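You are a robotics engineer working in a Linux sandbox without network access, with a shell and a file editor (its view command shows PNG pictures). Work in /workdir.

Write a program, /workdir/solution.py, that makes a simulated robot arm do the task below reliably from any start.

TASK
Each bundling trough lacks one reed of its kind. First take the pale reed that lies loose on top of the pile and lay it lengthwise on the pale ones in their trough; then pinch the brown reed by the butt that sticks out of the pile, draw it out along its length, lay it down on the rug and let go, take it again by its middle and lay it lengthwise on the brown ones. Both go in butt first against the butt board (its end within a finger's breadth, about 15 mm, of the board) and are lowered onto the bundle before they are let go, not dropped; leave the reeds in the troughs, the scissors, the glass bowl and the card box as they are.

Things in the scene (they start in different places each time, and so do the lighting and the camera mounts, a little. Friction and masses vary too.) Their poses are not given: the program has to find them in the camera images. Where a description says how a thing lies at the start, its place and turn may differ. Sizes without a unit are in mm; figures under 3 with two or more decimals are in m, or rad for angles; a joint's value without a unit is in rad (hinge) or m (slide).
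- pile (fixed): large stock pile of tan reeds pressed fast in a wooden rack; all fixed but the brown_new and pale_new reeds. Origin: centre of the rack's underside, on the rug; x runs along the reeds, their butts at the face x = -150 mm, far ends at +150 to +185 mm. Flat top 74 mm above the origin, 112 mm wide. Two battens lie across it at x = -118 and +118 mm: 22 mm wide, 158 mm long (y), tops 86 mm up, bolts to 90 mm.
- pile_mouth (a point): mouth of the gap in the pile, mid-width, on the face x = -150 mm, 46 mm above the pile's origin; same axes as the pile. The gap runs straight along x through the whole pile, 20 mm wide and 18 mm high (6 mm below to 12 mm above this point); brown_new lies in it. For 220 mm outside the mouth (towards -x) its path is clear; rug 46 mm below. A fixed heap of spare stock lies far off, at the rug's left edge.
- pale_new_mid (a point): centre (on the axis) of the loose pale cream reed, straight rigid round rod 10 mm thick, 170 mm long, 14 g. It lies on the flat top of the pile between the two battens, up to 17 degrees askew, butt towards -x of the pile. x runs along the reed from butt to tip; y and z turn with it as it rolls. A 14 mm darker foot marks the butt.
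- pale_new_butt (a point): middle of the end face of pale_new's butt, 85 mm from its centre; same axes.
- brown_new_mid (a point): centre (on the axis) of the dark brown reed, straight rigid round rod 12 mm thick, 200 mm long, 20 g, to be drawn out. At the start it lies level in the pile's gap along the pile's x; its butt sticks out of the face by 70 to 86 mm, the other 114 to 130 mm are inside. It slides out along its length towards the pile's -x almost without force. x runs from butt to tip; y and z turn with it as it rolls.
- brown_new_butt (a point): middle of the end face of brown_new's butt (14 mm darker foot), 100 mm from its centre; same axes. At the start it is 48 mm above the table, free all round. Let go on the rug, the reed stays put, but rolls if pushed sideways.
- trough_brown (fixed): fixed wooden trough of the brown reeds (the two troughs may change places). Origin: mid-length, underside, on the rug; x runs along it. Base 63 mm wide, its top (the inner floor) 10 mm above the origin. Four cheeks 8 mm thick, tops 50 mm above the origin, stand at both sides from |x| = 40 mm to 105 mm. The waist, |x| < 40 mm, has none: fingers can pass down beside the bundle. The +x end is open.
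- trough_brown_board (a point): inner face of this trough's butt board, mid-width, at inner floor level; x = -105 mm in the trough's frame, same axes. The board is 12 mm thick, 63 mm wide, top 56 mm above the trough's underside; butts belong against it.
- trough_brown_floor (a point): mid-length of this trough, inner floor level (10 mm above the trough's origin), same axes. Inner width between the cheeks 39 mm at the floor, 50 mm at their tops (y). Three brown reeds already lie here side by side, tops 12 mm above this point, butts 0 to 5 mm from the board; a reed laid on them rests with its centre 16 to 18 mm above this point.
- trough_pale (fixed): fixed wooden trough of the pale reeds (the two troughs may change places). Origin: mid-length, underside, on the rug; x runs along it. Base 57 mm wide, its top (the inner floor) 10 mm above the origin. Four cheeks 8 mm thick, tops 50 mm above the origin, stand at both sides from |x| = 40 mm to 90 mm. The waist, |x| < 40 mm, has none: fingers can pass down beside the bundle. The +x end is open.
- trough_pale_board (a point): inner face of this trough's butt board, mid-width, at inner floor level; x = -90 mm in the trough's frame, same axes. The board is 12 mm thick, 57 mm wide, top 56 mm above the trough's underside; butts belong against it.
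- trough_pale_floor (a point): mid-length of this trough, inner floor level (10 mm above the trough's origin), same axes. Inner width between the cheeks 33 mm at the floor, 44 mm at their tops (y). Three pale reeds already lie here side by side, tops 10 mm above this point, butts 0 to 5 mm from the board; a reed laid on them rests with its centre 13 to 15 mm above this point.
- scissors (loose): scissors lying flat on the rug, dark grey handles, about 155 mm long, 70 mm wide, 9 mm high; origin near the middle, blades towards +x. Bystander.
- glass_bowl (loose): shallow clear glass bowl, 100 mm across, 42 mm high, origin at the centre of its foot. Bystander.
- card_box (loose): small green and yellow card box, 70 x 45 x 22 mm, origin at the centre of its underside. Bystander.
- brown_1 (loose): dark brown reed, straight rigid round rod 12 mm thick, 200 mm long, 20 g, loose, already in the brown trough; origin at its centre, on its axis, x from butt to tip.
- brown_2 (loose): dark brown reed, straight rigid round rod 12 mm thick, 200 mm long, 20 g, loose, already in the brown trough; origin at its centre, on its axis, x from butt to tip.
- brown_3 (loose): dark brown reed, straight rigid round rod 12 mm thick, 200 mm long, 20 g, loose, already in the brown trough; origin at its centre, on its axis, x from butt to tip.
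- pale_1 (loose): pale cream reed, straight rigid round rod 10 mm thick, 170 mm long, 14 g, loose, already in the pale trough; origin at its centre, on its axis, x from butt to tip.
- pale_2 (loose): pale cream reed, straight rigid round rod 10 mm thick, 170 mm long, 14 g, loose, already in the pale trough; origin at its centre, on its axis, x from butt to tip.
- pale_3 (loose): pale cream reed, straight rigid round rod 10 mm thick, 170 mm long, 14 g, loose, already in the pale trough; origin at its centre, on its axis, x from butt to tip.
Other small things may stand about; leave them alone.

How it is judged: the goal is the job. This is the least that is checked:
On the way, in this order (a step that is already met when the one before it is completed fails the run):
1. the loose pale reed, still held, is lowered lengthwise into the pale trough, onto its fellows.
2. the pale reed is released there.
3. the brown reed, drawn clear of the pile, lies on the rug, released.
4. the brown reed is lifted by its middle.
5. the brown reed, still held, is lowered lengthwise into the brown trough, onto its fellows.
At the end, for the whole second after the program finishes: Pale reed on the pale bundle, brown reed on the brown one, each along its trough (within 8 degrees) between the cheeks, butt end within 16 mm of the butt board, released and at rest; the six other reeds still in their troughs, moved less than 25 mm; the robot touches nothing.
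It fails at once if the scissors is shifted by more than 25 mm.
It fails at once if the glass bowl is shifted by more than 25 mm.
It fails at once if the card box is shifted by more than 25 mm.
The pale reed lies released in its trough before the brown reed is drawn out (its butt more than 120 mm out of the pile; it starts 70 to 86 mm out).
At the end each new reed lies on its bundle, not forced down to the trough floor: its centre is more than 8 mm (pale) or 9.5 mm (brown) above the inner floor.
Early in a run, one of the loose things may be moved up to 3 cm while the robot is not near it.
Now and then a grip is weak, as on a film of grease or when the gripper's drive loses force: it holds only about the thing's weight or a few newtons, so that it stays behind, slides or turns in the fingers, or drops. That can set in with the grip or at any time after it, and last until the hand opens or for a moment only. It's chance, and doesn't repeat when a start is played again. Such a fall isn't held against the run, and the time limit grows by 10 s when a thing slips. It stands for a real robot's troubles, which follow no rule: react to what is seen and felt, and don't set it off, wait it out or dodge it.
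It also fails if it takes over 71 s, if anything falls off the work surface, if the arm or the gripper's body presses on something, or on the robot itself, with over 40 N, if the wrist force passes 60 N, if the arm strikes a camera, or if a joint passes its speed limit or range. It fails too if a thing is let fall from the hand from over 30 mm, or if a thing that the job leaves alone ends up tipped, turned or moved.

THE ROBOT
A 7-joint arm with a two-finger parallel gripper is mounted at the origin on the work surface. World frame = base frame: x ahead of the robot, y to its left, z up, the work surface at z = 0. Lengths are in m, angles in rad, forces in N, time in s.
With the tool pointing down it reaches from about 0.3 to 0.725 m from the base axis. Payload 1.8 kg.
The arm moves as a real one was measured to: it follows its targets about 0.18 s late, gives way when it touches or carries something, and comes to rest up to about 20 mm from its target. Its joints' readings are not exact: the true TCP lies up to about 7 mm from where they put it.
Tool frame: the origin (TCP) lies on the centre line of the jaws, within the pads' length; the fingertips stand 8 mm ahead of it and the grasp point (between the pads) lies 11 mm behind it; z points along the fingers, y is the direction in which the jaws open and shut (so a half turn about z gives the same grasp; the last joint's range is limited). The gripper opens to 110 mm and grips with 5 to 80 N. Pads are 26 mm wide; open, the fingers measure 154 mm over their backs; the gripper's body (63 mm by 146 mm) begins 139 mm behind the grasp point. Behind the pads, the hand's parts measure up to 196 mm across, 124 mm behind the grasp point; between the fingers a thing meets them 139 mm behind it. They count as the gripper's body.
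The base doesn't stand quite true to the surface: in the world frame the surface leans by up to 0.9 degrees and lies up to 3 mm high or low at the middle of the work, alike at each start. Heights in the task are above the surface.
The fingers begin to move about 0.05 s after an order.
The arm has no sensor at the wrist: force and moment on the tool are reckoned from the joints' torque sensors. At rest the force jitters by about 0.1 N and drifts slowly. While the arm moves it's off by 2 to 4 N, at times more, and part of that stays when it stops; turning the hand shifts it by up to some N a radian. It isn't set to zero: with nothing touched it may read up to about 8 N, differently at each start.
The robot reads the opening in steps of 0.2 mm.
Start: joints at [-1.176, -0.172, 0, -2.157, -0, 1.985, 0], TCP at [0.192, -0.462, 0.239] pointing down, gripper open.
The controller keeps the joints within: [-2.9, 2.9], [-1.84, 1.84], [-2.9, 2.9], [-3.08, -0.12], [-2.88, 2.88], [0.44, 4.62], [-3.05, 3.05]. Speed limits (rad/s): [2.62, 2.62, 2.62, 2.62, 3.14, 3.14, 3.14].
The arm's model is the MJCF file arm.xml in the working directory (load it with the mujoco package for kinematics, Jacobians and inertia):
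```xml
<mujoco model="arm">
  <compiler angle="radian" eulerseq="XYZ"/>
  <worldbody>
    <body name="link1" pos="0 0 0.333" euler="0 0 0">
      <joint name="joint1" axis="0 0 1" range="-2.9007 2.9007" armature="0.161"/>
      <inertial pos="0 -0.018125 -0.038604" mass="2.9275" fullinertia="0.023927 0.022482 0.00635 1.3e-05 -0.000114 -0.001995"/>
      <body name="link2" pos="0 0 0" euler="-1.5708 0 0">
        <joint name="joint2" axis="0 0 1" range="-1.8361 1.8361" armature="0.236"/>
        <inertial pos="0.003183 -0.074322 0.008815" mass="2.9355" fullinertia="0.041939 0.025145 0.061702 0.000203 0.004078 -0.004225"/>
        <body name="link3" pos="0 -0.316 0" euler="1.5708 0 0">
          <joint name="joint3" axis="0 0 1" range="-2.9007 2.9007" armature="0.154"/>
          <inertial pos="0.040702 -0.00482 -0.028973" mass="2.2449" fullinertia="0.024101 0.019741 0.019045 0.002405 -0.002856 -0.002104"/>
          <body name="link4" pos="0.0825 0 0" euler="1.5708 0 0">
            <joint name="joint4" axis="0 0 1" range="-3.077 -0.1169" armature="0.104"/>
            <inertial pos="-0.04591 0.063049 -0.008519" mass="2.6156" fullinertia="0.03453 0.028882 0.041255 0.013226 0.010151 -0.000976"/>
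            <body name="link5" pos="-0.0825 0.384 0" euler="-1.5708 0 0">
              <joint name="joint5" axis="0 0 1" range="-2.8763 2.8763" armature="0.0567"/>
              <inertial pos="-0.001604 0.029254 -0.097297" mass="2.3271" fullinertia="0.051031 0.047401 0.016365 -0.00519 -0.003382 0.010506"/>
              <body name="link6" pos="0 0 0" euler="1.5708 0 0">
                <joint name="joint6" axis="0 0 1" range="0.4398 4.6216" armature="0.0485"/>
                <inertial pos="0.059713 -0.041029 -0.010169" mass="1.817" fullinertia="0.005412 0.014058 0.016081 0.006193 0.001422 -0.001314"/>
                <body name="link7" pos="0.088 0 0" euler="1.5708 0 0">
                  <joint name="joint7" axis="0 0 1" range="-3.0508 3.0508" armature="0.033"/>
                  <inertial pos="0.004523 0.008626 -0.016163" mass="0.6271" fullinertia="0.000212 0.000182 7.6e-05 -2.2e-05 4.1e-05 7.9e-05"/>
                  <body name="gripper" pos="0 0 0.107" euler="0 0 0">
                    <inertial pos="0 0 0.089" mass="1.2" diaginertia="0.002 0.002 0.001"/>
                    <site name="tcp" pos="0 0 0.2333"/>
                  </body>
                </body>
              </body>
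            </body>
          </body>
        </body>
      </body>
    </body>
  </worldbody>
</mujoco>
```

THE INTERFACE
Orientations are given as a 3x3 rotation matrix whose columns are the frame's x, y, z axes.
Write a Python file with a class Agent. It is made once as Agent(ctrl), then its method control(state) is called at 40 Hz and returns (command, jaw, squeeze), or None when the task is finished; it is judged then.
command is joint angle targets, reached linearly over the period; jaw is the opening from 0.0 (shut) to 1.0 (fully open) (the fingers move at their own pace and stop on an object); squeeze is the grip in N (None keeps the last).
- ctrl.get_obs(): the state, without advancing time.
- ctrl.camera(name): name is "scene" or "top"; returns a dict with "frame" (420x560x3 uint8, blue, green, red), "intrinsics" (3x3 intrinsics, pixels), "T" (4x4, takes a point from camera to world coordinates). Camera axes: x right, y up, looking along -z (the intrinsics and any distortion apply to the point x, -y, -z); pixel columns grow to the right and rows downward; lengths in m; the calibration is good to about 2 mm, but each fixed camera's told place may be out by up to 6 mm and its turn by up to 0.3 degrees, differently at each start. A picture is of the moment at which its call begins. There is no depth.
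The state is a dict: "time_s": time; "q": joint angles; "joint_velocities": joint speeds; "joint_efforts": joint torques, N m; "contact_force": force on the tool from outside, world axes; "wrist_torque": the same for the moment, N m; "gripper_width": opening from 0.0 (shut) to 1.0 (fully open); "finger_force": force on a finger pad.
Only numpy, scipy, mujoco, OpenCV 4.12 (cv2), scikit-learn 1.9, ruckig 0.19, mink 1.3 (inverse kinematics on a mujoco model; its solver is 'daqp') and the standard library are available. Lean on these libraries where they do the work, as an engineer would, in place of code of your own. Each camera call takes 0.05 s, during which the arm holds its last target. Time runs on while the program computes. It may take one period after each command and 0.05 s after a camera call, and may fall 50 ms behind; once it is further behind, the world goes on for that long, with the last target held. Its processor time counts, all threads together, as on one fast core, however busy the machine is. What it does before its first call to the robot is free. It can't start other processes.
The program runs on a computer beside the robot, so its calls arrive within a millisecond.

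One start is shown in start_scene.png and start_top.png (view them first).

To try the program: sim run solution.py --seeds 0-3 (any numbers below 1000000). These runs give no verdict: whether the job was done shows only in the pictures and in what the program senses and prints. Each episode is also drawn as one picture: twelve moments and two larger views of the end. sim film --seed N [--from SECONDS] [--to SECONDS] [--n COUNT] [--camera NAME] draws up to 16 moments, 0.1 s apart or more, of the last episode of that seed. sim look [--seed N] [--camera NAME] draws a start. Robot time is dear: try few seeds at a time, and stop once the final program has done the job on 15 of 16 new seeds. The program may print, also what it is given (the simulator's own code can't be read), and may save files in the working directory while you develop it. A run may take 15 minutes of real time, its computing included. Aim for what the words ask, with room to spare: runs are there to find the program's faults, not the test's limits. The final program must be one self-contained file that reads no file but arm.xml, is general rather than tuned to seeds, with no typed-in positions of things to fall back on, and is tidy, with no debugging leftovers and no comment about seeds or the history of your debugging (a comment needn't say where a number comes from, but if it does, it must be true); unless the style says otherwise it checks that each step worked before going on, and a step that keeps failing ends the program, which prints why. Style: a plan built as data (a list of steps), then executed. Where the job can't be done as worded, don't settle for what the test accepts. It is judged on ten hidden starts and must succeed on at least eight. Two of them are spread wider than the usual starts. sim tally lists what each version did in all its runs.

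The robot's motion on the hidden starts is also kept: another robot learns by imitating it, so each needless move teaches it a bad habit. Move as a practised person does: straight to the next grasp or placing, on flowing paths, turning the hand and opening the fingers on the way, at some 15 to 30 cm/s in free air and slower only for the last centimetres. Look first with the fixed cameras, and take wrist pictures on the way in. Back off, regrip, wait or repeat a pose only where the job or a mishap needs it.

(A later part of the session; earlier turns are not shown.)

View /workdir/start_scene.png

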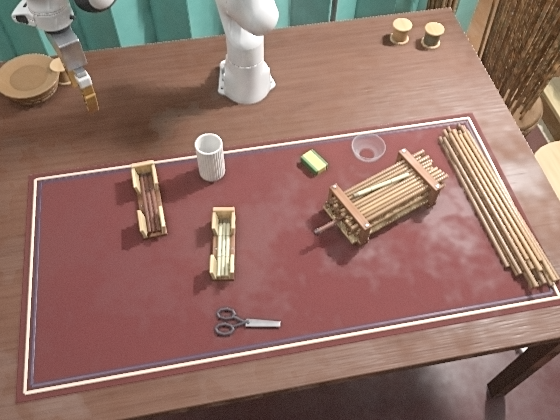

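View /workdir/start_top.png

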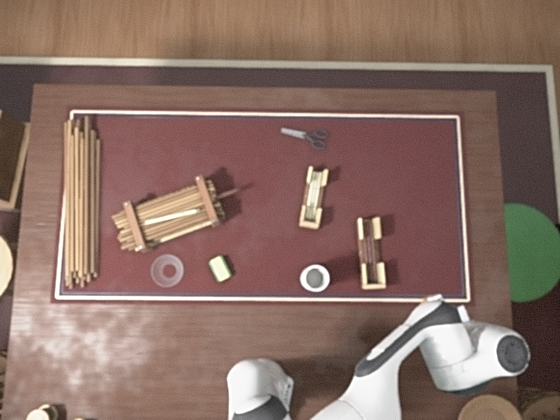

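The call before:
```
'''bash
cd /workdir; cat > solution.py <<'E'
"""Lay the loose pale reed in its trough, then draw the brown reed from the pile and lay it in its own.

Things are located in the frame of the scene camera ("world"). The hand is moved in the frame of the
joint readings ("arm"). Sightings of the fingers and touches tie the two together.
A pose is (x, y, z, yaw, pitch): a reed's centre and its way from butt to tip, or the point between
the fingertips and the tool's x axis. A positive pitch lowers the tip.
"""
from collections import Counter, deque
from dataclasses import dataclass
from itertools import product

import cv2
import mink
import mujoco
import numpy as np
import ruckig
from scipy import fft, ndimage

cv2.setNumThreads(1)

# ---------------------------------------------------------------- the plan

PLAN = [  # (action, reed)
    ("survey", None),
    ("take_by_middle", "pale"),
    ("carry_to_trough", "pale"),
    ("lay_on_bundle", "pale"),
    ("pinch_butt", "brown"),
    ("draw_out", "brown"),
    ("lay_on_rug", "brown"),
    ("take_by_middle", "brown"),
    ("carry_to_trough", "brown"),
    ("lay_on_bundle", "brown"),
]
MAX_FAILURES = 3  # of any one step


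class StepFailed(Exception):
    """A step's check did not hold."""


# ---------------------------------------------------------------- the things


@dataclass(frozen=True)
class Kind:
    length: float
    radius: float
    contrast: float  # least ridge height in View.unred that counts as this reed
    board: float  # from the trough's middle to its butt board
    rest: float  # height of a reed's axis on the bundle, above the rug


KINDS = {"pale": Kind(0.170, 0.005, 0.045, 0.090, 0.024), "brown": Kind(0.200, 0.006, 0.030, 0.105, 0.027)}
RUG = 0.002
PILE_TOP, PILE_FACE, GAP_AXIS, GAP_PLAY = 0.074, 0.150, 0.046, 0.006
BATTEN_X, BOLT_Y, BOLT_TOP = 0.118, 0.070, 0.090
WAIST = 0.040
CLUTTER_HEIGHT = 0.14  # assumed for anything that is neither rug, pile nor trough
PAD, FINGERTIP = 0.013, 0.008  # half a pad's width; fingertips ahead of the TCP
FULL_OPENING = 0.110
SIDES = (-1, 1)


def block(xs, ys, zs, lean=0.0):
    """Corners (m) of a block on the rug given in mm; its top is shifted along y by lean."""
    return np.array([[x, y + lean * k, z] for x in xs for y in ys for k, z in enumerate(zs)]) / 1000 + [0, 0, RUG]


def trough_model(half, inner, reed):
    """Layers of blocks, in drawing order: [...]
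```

View /tmp/a.png

```text
0.20 pile [ 597.3  174.8    0.  1213.     0. ] [5.1 2.3 0.  0.  0. ] 0.84 0.91
0.20 pale [ 545.6 -326.     0.   -78.9    0. ] [1.7 4.2 0.  2.9 0. ] 0.88 0.87
0.20 brown [ 523.9 -121.1    0.   181.5    0. ] [1.9 2.7 0.  0.8 0. ] 0.85 0.76
0.20 reeds [-140.     4.5   48. ] 0.35 [0.35, 0.33, -0.03, -0.06] [ 4.1 -9.  81. ] 0.86
1.42 fingers [ 337.7 -240.5  230.6 -341.4   -1. ] [-9.2 -9.2] 0.0
1.47 again [0. 0. 0.] 0.0 0.86
2.15 fingers [442.6 -70.3 230.9 285.5   1.4] [-9.2 -9.2] 0.0
2.20 again [0. 0. 0.] 0.0 0.86
2.67 fingers [521.5  54.4 228.6 733.7  -1.9] [ 0.3 -1.7] 0.05
2.72 again [0. 0. 0.] 0.0 0.86
3.92 touch [ 0.  0. -1.] [ 609.3  177.1   75.7 1225.5   -3.4] [ 609.3  177.1   75.7 1225.5   -3.4] 1.21 5.92 2
4.12 closed 11.0
5.60 fingers [579.9 -84.3 109.5 549.8   0.7] [4.2 7.8] 0.05
5.65 held [-39.6  -5.7   0. ] 10.31 -0.07
5.95 fingers [ 570.4 -180.4  111.2  314.3   -5.9] [ 0.8 -7.2] 0.11
6.00 held [-39.9  -4.2  -0. ] 10.31 -0.06
6.25 fingers [ 563.8 -264.2  109.3  127.    -3.1] [-7.8  1.7] 0.12
6.30 held [-39.9  -4.2  -0. ] 10.31 -0.07
7.75 touch [-1.   0.1  0. ] [ 540.4 -327.1   32.4  -83.8  -11.3] [ 540.2 -327.1   32.   -83.8  -11.3] 6.07 3.31 2
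8.38 touch [ 0.  0. -1.] [ 543.7 -328.3   22.1  -85.1  -13.2] [ 543.4 -328.4   21.8  -85.1  -13.2] 2.6 5.03 5
8.83 fingers [ 542.9 -323.    48.6  -53.1  -11.5] [ 8.  -9.2] 0.12
8.88 stub [0. 0. 0.] 0.35
9.55 fingers [ 529.1 -142.9   69.4  679.9   -4.9] [-1.3 -8.7] 0.14
9.60 stub [0. 0. 0.] 0.35
10.55 closed 11.0
10.55 draw 0.11 True
12.00 spot [ -87.  -104.1  -40. ] -60.0
14.05 touch [ 0.  0. -1.] [ 491.6 -213.1    1.5  167.1   -2.5] [ 491.8 -213.1    1.7  167.1   -2.5] 1.28 5.31 2
14.62 fingers [ 507.2 -211.6   18.1  172.2   -2. ] [ 8.2 -9.2] 0.15
14.67 again [-41.2 -18.6   0. ] -3.44 -0.34
15.65 touch [ 0.  0. -1.] [ 565.6 -200.5    1.9  167.4   -3.4] [ 565.5 -200.5    1.8  167.4   -3.4] 2.27 4.11 2
15.85 closed 11.0
16.20 fingers [ 565.4 -200.5   15.4  167.4   -3. ] [-4.2 -9.2] 0.02
16.25 held [-40.4  -1.3   0. ] 10.31 -0.11
16.25 fingers [ 565.5 -200.5   23.4  167.4   -2.8] [-2.  -9.2] 0.04
16.30 held [-40.4   1.3   0. ] -10.31 -0.11
16.62 fingers [ 557.8 -182.6   69.2  175.8   -0.2] [-2.3 -9.2] 0.12
16.67 held [-40.  -3.  -0.] 8.6 -0.11
18.15 touch [-1.  -0.2  0. ] [ 519.  -122.8   34.7  178.5   -9.8] [ 518.8 -122.8   34.5  178.5   -9.8] 4.55 3.33 2
18.88 touch [ 0.  0. -1.] [ 523.5 -123.3   22.   176.1  -13.9] [ 523.4 -123.3   21.7  176.1  -13.9] 3.11 5.66 6
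19.85 fingers [ 523.4 -123.7  139.6  175.2  -14.2] [-5.2  9.2] 0.11
19.9 s: both reeds are in their troughs
key 17023 slow [(0.0, 0.68), (16.2, 0.08)]
```

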